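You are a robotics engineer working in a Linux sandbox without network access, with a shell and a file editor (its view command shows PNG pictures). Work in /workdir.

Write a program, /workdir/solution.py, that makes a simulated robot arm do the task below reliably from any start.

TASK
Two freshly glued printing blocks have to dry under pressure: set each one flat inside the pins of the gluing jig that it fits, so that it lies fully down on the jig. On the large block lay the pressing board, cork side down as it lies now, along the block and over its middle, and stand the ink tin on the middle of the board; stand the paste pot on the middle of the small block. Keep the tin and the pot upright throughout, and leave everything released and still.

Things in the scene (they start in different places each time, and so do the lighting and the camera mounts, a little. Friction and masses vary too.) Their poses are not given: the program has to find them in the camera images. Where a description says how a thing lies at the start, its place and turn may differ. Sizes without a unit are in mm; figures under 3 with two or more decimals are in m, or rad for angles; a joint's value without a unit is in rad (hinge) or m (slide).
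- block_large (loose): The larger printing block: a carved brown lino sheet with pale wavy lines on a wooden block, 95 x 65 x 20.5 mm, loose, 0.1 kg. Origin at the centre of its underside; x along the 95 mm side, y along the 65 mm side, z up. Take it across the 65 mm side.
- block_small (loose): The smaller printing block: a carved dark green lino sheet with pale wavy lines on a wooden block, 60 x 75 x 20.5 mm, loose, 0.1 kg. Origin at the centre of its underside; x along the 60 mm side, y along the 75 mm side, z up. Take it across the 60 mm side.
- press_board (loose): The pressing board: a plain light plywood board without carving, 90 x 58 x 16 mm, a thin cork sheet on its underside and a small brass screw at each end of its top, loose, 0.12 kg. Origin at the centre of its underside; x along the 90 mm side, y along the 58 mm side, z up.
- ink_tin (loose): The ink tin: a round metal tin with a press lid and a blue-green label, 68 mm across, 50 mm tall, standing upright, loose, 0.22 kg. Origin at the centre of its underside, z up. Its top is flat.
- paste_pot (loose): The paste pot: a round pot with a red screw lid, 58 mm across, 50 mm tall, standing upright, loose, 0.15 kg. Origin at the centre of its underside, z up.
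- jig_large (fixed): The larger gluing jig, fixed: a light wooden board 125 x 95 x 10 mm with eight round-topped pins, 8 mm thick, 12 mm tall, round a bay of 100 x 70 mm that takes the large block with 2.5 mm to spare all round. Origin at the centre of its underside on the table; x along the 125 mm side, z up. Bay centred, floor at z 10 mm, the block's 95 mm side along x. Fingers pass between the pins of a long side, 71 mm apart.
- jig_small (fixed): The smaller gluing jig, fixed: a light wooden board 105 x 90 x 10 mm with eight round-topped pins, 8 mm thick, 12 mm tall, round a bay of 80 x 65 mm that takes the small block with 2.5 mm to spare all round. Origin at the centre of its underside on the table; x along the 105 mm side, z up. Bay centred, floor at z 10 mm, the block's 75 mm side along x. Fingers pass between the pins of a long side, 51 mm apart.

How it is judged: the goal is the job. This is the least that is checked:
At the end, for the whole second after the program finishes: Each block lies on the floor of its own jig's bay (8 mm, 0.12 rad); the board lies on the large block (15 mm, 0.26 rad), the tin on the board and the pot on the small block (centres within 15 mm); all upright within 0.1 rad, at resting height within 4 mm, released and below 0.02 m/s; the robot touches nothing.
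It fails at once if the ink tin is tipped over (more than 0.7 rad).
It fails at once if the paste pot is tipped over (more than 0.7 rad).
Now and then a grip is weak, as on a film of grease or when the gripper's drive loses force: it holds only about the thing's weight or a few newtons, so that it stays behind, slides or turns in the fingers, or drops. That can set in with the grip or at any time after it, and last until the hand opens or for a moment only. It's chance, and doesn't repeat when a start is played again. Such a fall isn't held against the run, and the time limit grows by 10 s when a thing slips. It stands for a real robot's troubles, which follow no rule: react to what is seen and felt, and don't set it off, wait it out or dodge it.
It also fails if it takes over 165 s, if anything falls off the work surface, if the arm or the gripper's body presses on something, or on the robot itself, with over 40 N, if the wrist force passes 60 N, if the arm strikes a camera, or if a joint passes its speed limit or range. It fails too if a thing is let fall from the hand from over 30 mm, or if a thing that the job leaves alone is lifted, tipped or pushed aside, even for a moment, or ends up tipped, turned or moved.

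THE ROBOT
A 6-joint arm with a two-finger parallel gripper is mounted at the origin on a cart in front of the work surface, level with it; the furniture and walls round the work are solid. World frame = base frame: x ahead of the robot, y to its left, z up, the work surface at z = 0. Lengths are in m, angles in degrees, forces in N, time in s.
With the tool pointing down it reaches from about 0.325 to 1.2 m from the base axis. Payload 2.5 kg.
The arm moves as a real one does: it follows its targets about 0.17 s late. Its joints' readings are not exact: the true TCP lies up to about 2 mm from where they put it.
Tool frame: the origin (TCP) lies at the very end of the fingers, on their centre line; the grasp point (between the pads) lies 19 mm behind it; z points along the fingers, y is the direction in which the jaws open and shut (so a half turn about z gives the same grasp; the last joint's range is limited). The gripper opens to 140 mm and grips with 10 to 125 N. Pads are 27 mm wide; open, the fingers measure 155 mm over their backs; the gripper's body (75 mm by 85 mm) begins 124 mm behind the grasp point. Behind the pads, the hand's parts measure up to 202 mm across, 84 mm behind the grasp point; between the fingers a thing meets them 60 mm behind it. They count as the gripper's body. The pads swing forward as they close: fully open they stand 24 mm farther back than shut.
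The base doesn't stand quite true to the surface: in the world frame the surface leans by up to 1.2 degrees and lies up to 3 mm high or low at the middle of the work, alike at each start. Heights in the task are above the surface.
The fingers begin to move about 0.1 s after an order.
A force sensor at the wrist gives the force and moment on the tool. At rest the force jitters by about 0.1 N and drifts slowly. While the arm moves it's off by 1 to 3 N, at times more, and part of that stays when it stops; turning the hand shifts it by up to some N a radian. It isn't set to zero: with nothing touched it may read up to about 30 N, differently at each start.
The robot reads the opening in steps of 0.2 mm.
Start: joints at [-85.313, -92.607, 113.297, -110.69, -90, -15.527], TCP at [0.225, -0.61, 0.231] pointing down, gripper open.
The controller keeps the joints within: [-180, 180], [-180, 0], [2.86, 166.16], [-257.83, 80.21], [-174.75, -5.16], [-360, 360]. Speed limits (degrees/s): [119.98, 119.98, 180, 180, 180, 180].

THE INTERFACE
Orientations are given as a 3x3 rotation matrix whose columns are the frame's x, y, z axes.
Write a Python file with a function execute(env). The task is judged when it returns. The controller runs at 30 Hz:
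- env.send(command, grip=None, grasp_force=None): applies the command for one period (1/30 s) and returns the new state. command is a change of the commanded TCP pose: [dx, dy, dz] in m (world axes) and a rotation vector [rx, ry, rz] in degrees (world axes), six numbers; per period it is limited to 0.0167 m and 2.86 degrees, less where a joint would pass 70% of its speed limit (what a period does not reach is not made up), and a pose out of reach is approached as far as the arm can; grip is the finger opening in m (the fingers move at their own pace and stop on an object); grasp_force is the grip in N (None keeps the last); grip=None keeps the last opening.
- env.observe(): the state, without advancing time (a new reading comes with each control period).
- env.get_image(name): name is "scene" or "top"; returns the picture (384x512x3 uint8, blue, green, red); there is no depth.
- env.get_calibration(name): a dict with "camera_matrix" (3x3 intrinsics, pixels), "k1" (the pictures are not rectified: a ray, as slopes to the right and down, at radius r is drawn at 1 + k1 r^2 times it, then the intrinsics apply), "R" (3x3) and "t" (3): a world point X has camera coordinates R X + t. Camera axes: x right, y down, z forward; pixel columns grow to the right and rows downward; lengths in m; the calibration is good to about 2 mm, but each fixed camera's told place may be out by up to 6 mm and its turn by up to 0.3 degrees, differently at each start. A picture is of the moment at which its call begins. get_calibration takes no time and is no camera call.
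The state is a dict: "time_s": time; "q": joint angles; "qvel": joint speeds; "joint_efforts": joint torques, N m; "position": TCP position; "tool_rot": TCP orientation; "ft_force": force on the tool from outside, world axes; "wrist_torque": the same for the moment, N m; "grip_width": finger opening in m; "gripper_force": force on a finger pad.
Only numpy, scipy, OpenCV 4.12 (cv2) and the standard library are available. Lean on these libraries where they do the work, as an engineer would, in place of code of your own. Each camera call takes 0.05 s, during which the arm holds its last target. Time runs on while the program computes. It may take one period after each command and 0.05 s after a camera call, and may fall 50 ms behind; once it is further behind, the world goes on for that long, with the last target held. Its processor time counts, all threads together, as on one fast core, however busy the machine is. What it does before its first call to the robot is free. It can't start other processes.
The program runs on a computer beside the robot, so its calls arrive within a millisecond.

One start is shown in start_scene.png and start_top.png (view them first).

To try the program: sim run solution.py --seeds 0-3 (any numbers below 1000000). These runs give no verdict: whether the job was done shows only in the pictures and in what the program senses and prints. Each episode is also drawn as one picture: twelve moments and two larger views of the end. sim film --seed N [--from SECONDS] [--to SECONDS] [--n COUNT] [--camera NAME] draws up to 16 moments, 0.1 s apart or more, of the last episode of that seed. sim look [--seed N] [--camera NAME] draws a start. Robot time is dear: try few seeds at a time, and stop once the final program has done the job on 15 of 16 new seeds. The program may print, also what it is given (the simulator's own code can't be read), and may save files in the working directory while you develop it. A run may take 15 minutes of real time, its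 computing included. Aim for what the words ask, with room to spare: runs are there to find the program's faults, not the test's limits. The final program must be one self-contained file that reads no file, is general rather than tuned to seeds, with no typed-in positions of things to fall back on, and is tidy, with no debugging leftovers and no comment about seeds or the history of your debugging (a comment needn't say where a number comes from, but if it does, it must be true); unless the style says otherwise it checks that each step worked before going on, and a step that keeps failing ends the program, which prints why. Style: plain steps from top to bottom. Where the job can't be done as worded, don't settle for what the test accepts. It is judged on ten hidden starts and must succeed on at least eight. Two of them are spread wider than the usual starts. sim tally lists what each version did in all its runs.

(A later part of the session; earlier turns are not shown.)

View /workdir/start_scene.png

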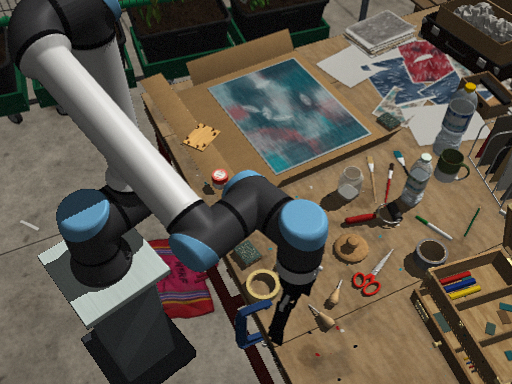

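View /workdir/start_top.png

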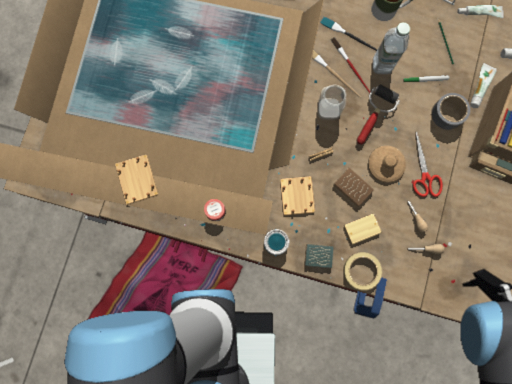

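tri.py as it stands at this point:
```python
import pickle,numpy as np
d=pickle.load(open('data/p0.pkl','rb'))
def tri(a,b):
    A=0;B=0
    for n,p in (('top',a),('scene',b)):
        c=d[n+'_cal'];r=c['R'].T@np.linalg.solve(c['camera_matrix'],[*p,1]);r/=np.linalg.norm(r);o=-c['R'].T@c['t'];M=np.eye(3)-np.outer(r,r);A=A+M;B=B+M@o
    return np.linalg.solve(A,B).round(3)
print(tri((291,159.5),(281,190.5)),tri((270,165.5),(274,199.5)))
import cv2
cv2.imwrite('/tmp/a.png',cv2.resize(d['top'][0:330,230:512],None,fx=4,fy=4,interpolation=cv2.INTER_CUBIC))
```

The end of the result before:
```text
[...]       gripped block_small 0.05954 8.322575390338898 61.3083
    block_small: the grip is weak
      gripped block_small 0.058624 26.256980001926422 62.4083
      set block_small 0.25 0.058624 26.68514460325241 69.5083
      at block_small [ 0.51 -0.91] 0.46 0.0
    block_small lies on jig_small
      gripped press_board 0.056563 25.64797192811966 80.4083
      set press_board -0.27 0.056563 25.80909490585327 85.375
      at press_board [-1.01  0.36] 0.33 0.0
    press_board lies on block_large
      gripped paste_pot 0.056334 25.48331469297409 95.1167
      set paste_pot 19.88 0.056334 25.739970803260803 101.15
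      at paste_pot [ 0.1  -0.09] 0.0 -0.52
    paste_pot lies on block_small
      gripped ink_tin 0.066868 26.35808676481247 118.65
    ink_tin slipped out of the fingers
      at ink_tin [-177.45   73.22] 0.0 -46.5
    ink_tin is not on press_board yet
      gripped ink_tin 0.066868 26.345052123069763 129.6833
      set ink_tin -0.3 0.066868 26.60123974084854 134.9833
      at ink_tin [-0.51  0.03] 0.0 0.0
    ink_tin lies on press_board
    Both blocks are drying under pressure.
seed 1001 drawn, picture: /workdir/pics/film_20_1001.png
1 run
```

```bash
cd /workdir; for r in 2000-2003 2004-2007; do sim run solution.py --seeds $r | grep -v "lies on\|printed\|drawn"; done
```

```text
seed 2000: ran (130.63 s, 7.27 s of it while the program computed)
  peaks (forces smoothed over 0.04 s; joint_speed as a share of its limit): {'wrist_N': 13.09, 'joint_speed': 0.52}
    block_large: the grip is weak
    Both blocks are drying under pressure.
seed 2001: ran (131.54 s, 7.34 s of it while the program computed)
  peaks (forces smoothed over 0.04 s; joint_speed as a share of its limit): {'wrist_N': 14.54, 'joint_speed': 0.5}
    block_large: the grip is weak
    Both blocks are drying under pressure.
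seed 2002: ran (120.95 s, 7.25 s of it while the program computed)
  peaks (forces smoothed over 0.04 s; joint_speed as a share of its limit): {'wrist_N': 15.97, 'joint_speed': 0.48}
    Both blocks are drying under pressure.
seed 2003: ran (128.69 s, 7.19 s of it while the program computed)
  peaks (forces smoothed over 0.04 s; joint_speed as a share of its limit): {'wrist_N': 13.71, 'joint_speed': 0.49}
    paste_pot: the grip is weak
    Both blocks are drying under pressure.
4 run
seed 2004: ran (122.67 s, 7.23 s of it while the program computed)
  peaks (forces smoothed over 0.04 s; joint_speed as a share of its limit): {'wrist_N': 13.57, 'joint_speed': 0.51}
    Both blocks are drying under pressure.
seed 2005: ran (125.05 s, 7.18 s of it while the program computed)
  peaks (forces smoothed over 0.04 s; joint_speed as a share of its limit): {'wrist_N': 15.0, 'joint_speed': 0.5}
    Both blocks are drying under pressure.
seed 2006: ran (122.99 s, 7.22 s of it while the program computed)
  peaks (forces smoothed over 0.04 s; joint_speed as a share of its limit): {'wrist_N': 14.97, 'joint_speed': 0.54}
    ink_tin: the grip is weak
    Both blocks are drying under pressure.
seed 2007: ran (126.99 s, 7.02 s of it while the program computed)
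  peaks (forces smoothed over 0.04 s; joint_speed as a share of its limit): {'wrist_N': 14.24, 'joint_speed': 0.49}
    paste_pot: the grip is weak
    Both blocks are drying under pressure.
4 run
```

```bash
cd /workdir; for r in 2008-2011 2012-2015; do sim run solution.py --seeds $r | grep -v "lies on\|printed\|drawn"; done; python3 - <<'E'
import cv2,glob,numpy as np
im=[]
for s in range(2000,2016):
    a=cv2.imread(glob.glob('pics/film_*_%d.png'%s)[0]);b=cv2.imread('pics/look_1.png')
    t=cv2.resize(a[675+130:675+350,100:540],None,fx=1.1,fy=1.1,interpolation=cv2.INTER_CUBIC);cv2.putText(t,str(s),(4,16),0,.6,(255,255,255),2);im.append(t)
cv2.imwrite('/tmp/a.png',np.vstack([np.hstack(im[i:i+4]) for i in range(0,16,4)]))
E
```

View /tmp/a.png

```text
seed 2008: ran (124.66 s, 7.09 s of it while the program computed)
  peaks (forces smoothed over 0.04 s; joint_speed as a share of its limit): {'wrist_N': 12.16, 'joint_speed': 0.49}
    Both blocks are drying under pressure.
seed 2009: ran (123.84 s, 7.17 s of it while the program computed)
  peaks (forces smoothed over 0.04 s; joint_speed as a share of its limit): {'wrist_N': 14.74, 'joint_speed': 0.58}
    Both blocks are drying under pressure.
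seed 2010: ran (127.1 s, 7.13 s of it while the program computed)
  peaks (forces smoothed over 0.04 s; joint_speed as a share of its limit): {'wrist_N': 13.0, 'joint_speed': 0.52}
    Both blocks are drying under pressure.
seed 2011: ran (133.27 s, 8.55 s of it while the program computed)
  peaks (forces smoothed over 0.04 s; joint_speed as a share of its limit): {'wrist_N': 15.16, 'joint_speed': 0.57}
    press_board slipped out of the fingers
    press_board is not on block_large yet
    Both blocks are drying under pressure.
4 run
seed 2012: ran (122.85 s, 6.92 s of it while the program computed)
  peaks (forces smoothed over 0.04 s; joint_speed as a share of its limit): {'wrist_N': 16.17, 'joint_speed': 0.5}
    Both blocks are drying under pressure.
seed 2013: ran (123.87 s, 6.9 s of it while the program computed)
  peaks (forces smoothed over 0.04 s; joint_speed as a share of its limit): {'wrist_N': 16.82, 'joint_speed': 0.56}
    ink_tin: the grip is weak
    Both blocks are drying under pressure.
seed 2014: ran (121.27 s, 7.13 s of it while the program computed)
  peaks (forces smoothed over 0.04 s; joint_speed as a share of its limit): {'wrist_N': 12.79, 'joint_speed': 0.52}
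    block_large: the grip is weak
    press_board: the grip is weak
    Both blocks are drying under pressure.
seed 2015: ran (124.18 s, 7.18 s of it while the program computed)
  peaks (forces smoothed over 0.04 s; joint_speed as a share of its limit): {'wrist_N': 13.69, 'joint_speed': 0.48}
    Both blocks are drying under pressure.
4 run
```

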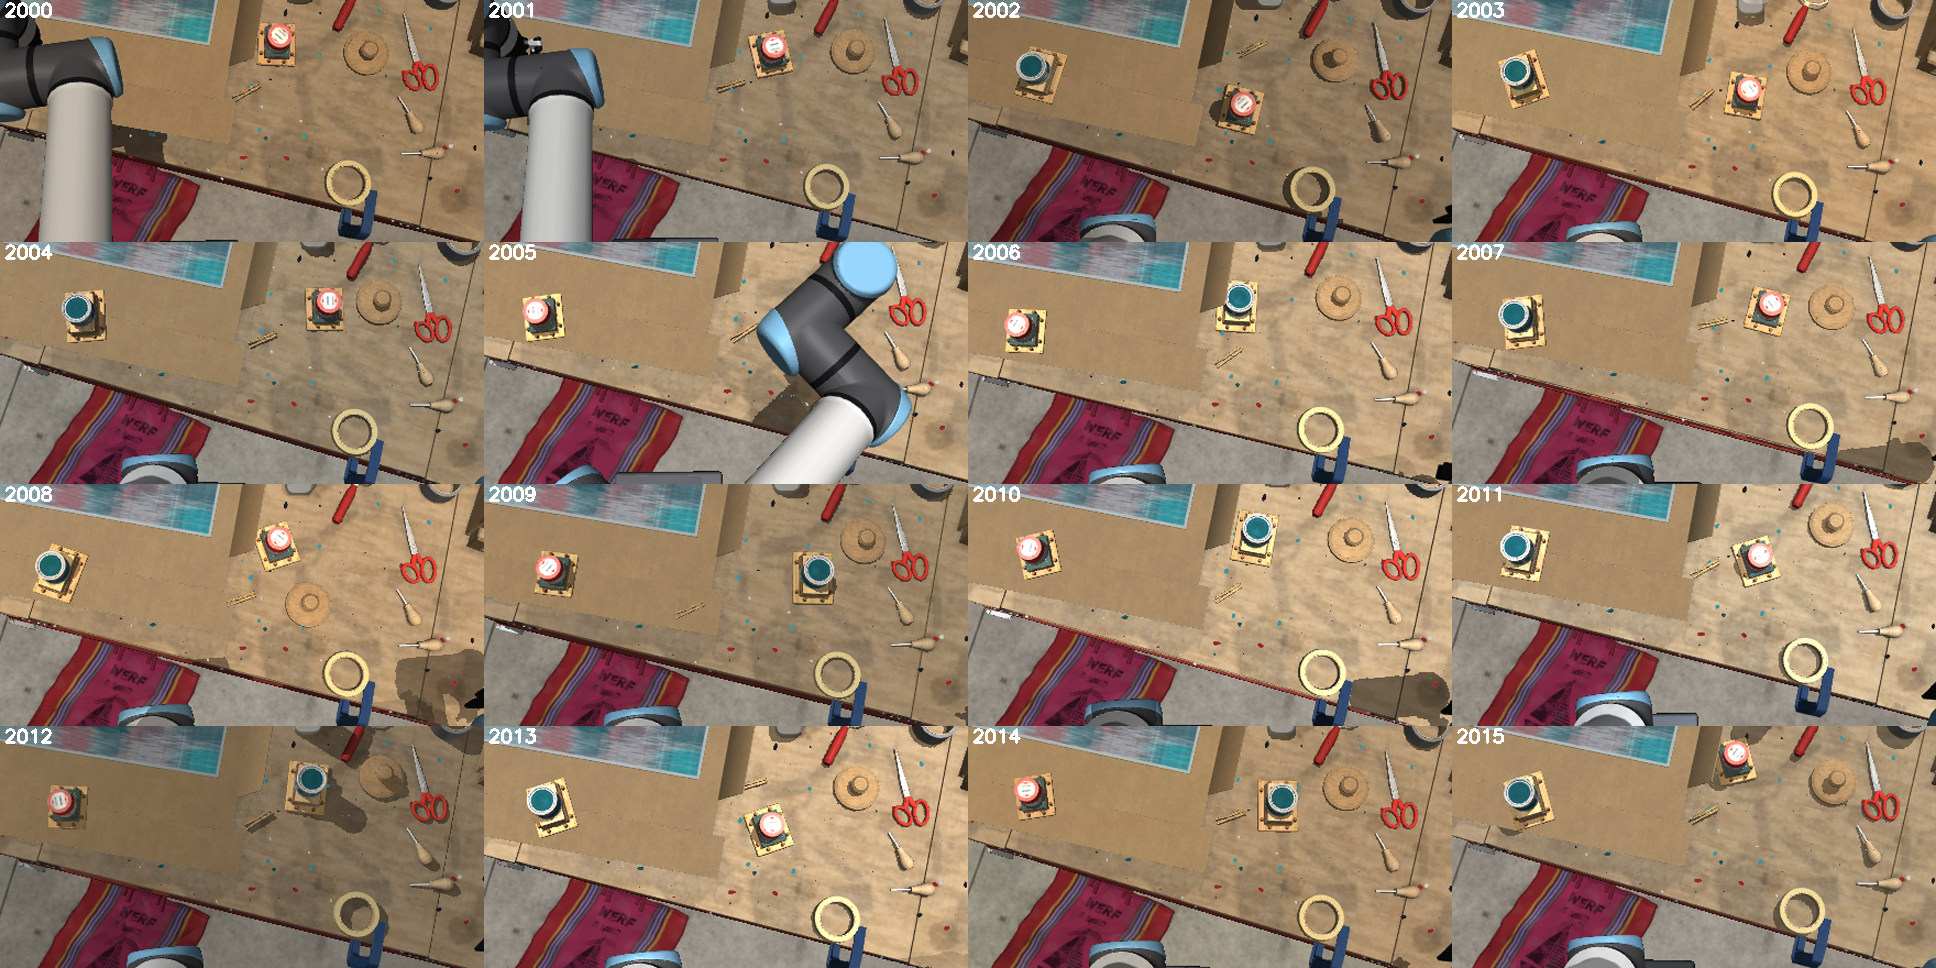

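```bash
cd /workdir; python3 - <<'E'
import cv2,glob,numpy as np,subprocess
im=[];sc=[]
for s in range(2000,2016):
    a=cv2.imread(sorted(glob.glob('pics/film_2*_%d.png'%s))[0])
    p=subprocess.run(['sim','look','--seed',str(s),'--camera','top'],capture_output=True,text=True).stdout.split()[-1]
    e=cv2.resize(a[675:1125,:600],(512,384),interpolation=cv2.INTER_AREA);b=cv2.imread(p)
    g=lambda x:cv2.GaussianBlur(cv2.cvtColor(x,cv2.COLOR_BGR2GRAY),(0,0),.7)
    t=cv2.resize(np.dstack([g(e),g(e),g(b)])[80:310,190:470],None,fx=1.7,fy=1.7,interpolation=cv2.INTER_CUBIC);cv2.putText(t,str(s),(4,16),0,.6,(255,255,255),2);im.append(t)
    if s in(2000,2001,2005):sc.append(cv2.resize(a[675+80:675+340,600+150:600+450],None,fx=2,fy=2,interpolation=cv2.INTER_CUBIC))
cv2.imwrite('/tmp/a.png',np.vstack([np.hstack(im[i:i+4]) for i in range(0,16,4)]));cv2.imwrite('/tmp/b.png',np.hstack(sc))
E
sim film --seed 2000 --from 108 --to 124 --n 16 --camera scene; sim tally solution.py; sed -n 1,62p solution.py; grep -n "DBG\|LOG\|open(" solution.py; awk 'length>120' solution.py
```

View /tmp/a.png

View /tmp/b.png

```text
picture: /workdir/pics/part_0_2000.png
versions 1-1: 2 runs
version 2, t1.py: 1 runs, on seeds 1; peak wrist force 60 N, highest fall 0 mm, largest shift of a thing to be left alone 0 mm
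version 3, t1.py: 1 runs, on seeds 1; peak wrist force 60 N, highest fall 0 mm, largest shift of a thing to be left alone 0 mm
version 4, t1.py: 1 runs, on seeds 1; peak wrist force 24 N, highest fall 0 mm, largest shift of a thing to be left alone 0 mm
version 5, t1.py: 1 runs, on seeds 1; peak wrist force 34 N, highest fall 0 mm, largest shift of a thing to be left alone 0 mm
version 6, dev.py: 5 runs, on seeds 1,4,10,20,23; peak wrist force 14 N, highest fall 0 mm, largest shift of a thing to be left alone 0 mm
version 7, tc.py: 1 runs, on seeds 24; peak wrist force 28 N, highest fall 2 mm, largest shift of a thing to be left alone 0 mm
version 8, ta.py: 1 runs, on seeds 25; peak wrist force 15 N, highest fall 2 mm, largest shift of a thing to be left alone 0 mm
version 9, tb.py: 1 runs, on seeds 11; peak wrist force 15 N, highest fall 2 mm, largest shift of a thing to be left alone 0 mm
version 10, solution.py: 4 runs, on seeds 1000-1003; peak wrist force 17 N, highest fall 2 mm, largest shift of a thing to be left alone 0 mm
version 11, ta.py: 1 runs, on seeds 1001; peak wrist force 14 N, highest fall 1 mm, largest shift of a thing to be left alone 0 mm
version 12, ta.py: 1 runs, on seeds 1001; peak wrist force 20 N, highest fall 3 mm, largest shift of a thing to be left alone 0 mm
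version 13, solution.py as it stands: 16 runs, on seeds 2000-2015; peak wrist force 17 N, highest fall 2 mm, largest shift of a thing to be left alone 0 mm
"""Set two printing blocks in their gluing jigs and weight them down.

The top camera finds the things. Its calibration is too coarse for the jigs, so the shut fingers
first feel the floor and the pins of both jigs, which gives the surface's lean and the camera's
error. Then each thing is picked up, set down by feel, and checked with the camera.
"""
from collections import namedtuple

import cv2
import numpy as np
from scipy.optimize import least_squares, minimize
from scipy.spatial.transform import Rotation

MM = 0.001
RATE = 30
UP = np.array([0.0, 0.0, 1.0])

# A thing is gripped across its width; a pose's yaw is the direction of its length.
Shape = namedtuple("Shape", "length width height round")
SHAPES = {
    "jig_large": Shape(125 * MM, 95 * MM, 10 * MM, False),
    "jig_small": Shape(105 * MM, 90 * MM, 10 * MM, False),
    "block_large": Shape(95 * MM, 65 * MM, 20.5 * MM, False),
    "block_small": Shape(75 * MM, 60 * MM, 20.5 * MM, False),
    "press_board": Shape(90 * MM, 58 * MM, 16 * MM, False),
    "ink_tin": Shape(68 * MM, 68 * MM, 50 * MM, True),
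    "paste_pot": Shape(58 * MM, 58 * MM, 50 * MM, True),
}
# Centres of the two pins at one corner of each jig's bay.
PINS = {
    "jig_large": np.array([[54, 20.5], [35.5, 39]]) * MM,
    "jig_small": np.array([[44, 18], [25.5, 36.5]]) * MM,
}
BLOCKS = ("block_large", "block_small")
PIN_HEIGHT = 12 * MM
PIN_TO_TCP = 10.9 * MM       # from a pin's centre to the TCP when a shut finger's back touches it

CELL = 2 * MM                # the part of the surface that is searched, as a grid
GRID = np.dstack(np.meshgrid(np.arange(0.24, 0.90, CELL), np.arange(-0.62, 0.52, CELL), indexing="ij"))
MIN_SCORE = 0.5
STRAY_SCORE = 0.6            # asked of a thing that went astray, which may not be in sight at all

TRAVEL_HEIGHT = 0.15         # of the empty hand
CARRY_HEIGHT = 70 * MM       # at least, of a held thing's underside: clears the tools lying about
FINGER_ROOM = 7 * MM         # on each side of a thing
SQUEEZE = 12 * MM            # how much narrower than a thing the fingers are told to close
GRIP_FORCE = 25
TOUCH_FORCE = 2.5
TOUCH_SPEED = 5 * MM
TRIES = 5

# base is the height of the thing's underside above the surface.
Pose = namedtuple("Pose", "xy yaw base")


class Failure(Exception):
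    """A step cannot be done; the message says why."""


# ---------------------------------------------------------------- geometry

def turn(yaw):
Traceback (most recent call last):
  File "<stdin>", line 4, in <module>
IndexError: list index out of range
```

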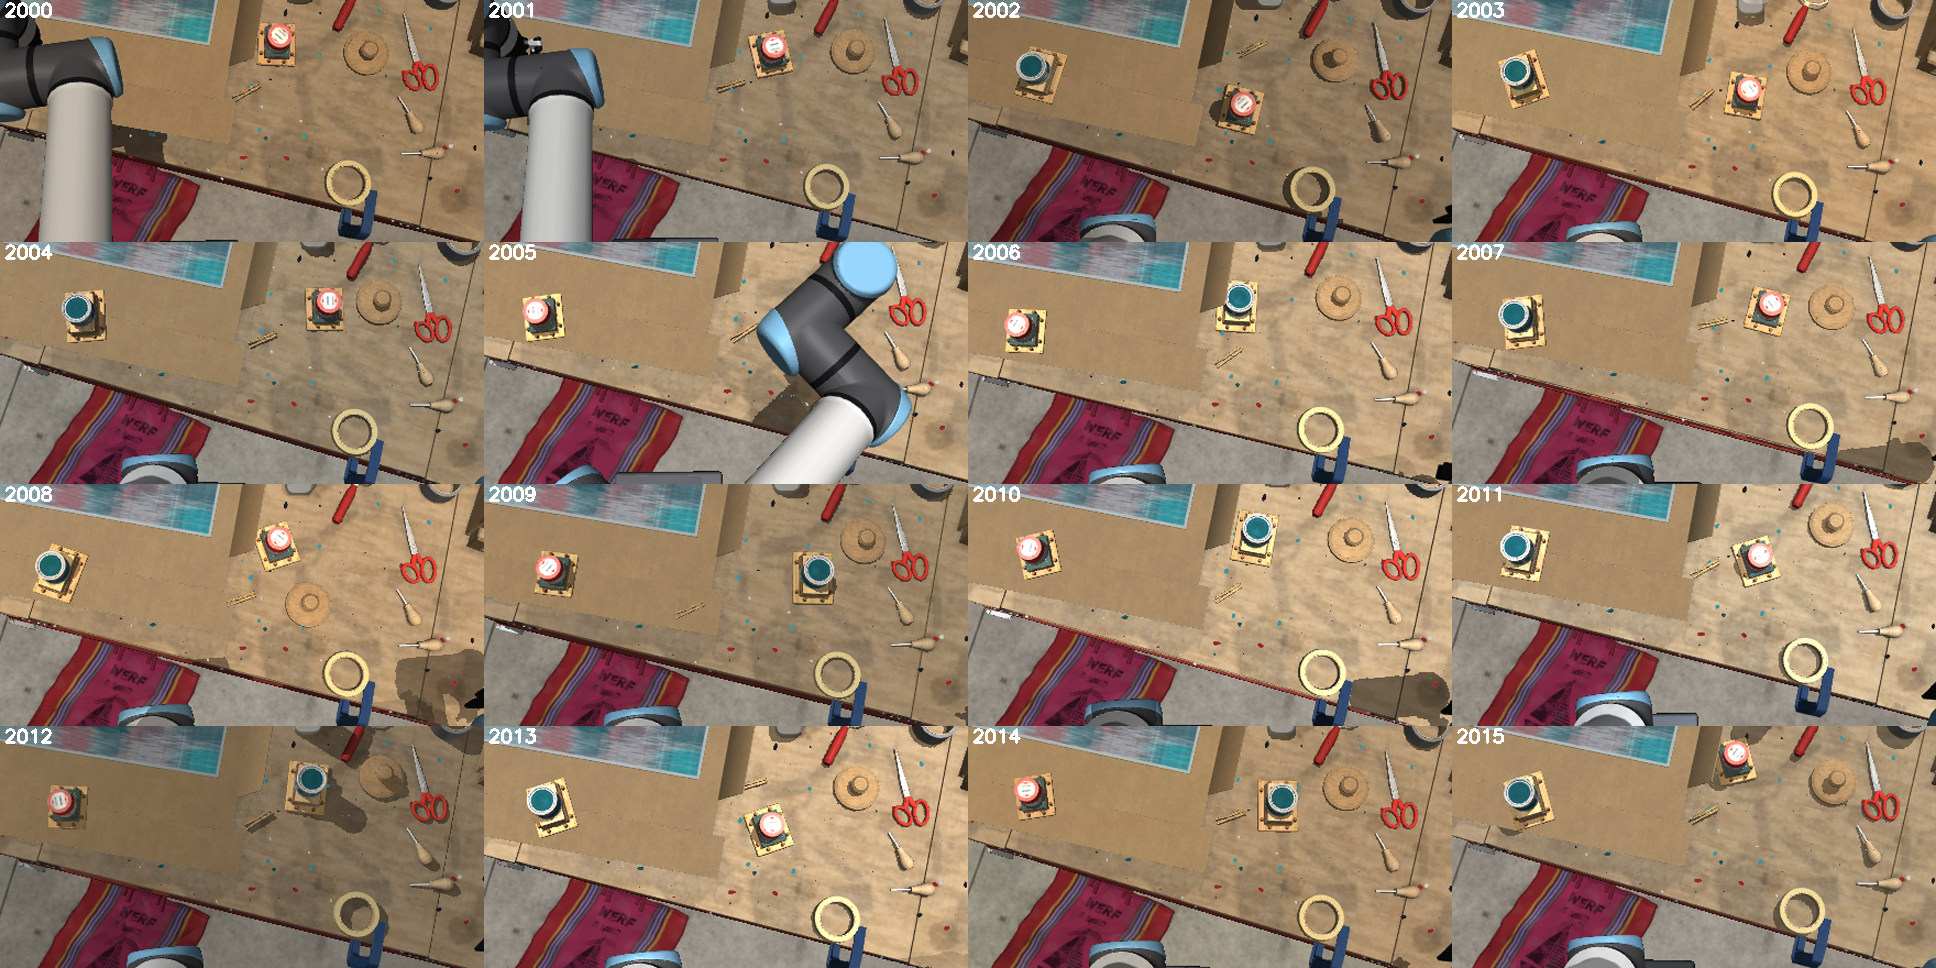

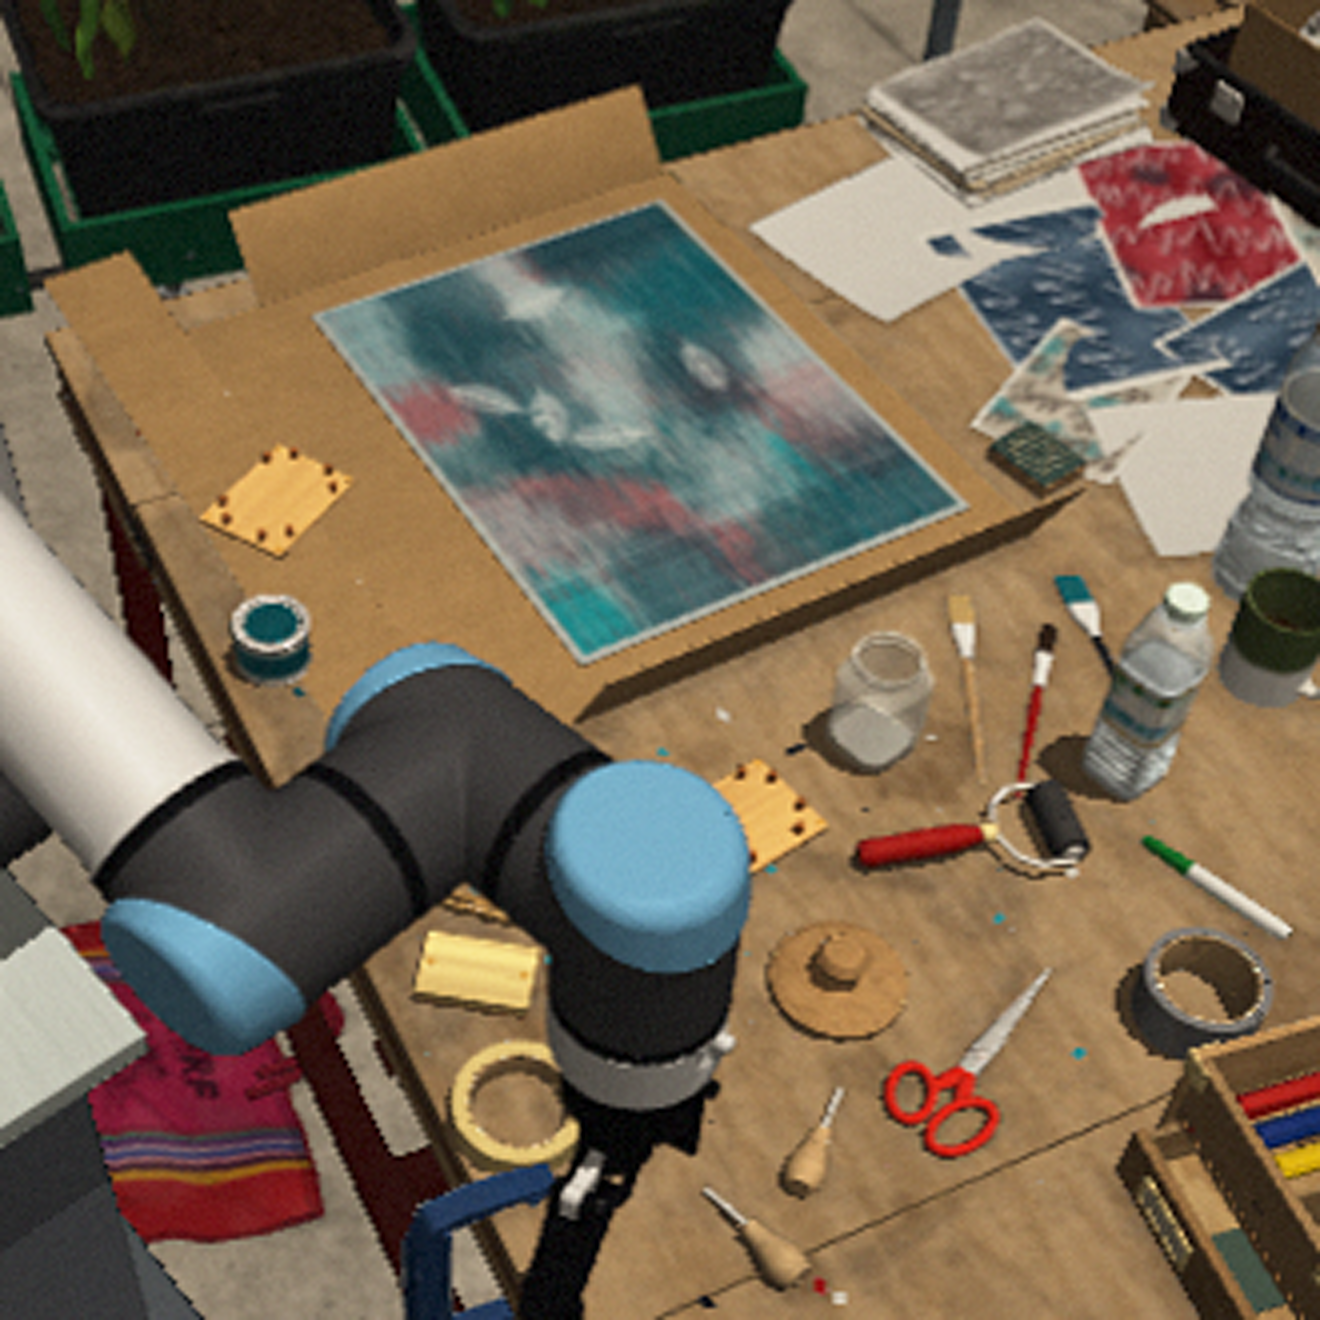

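```bash
cd /workdir; python3 - <<'E'
import cv2,glob,numpy as np
sc=[]
for s in (2000,2001,2005):
    a=cv2.imread(glob.glob('pics/film_*_%d.png'%s)[0]);sc.append(cv2.resize(a[675+90:675+320,600+190:600+450],None,fx=2.5,fy=2.5,interpolation=cv2.INTER_CUBIC))
cv2.imwrite('/tmp/end3.png',np.hstack(sc))
E
```

View /tmp/end3.png

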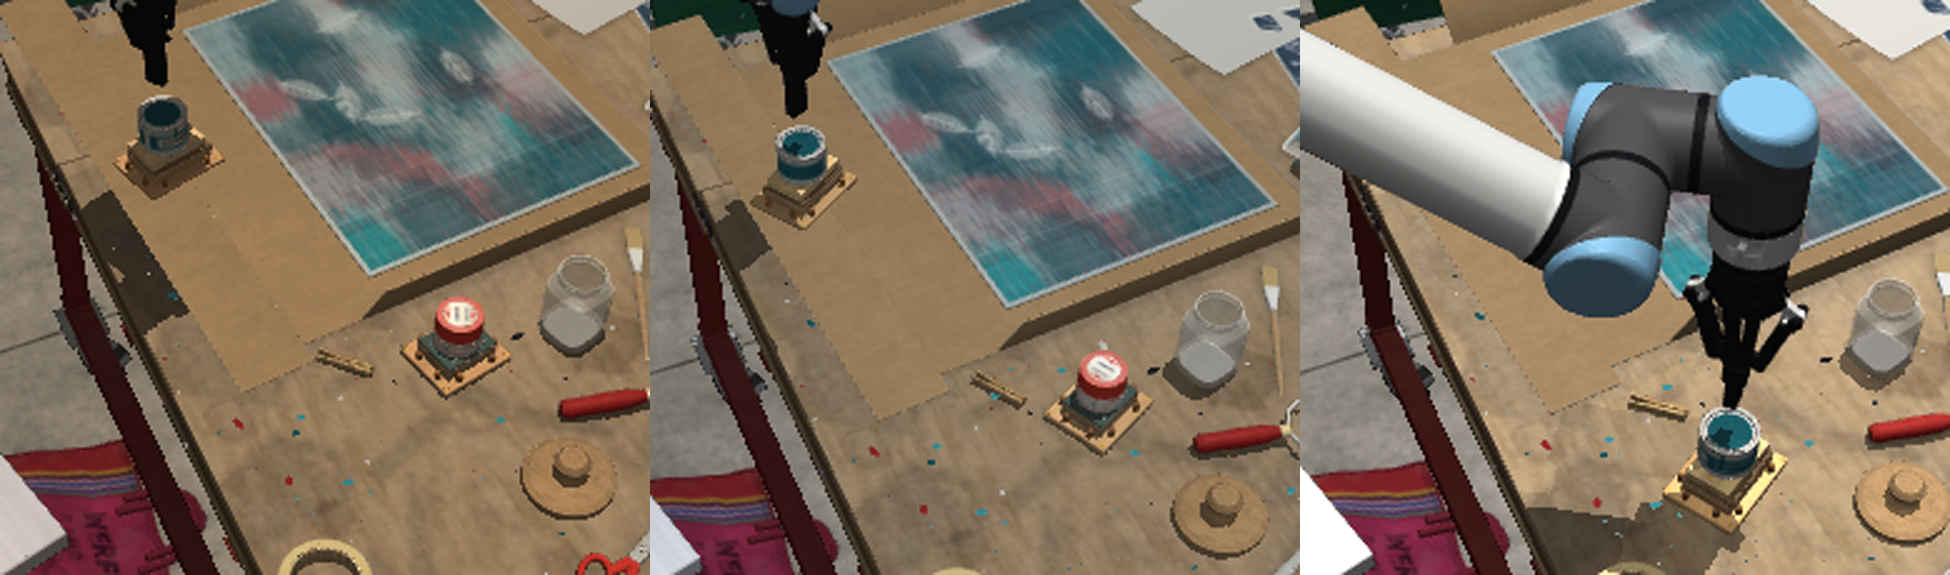

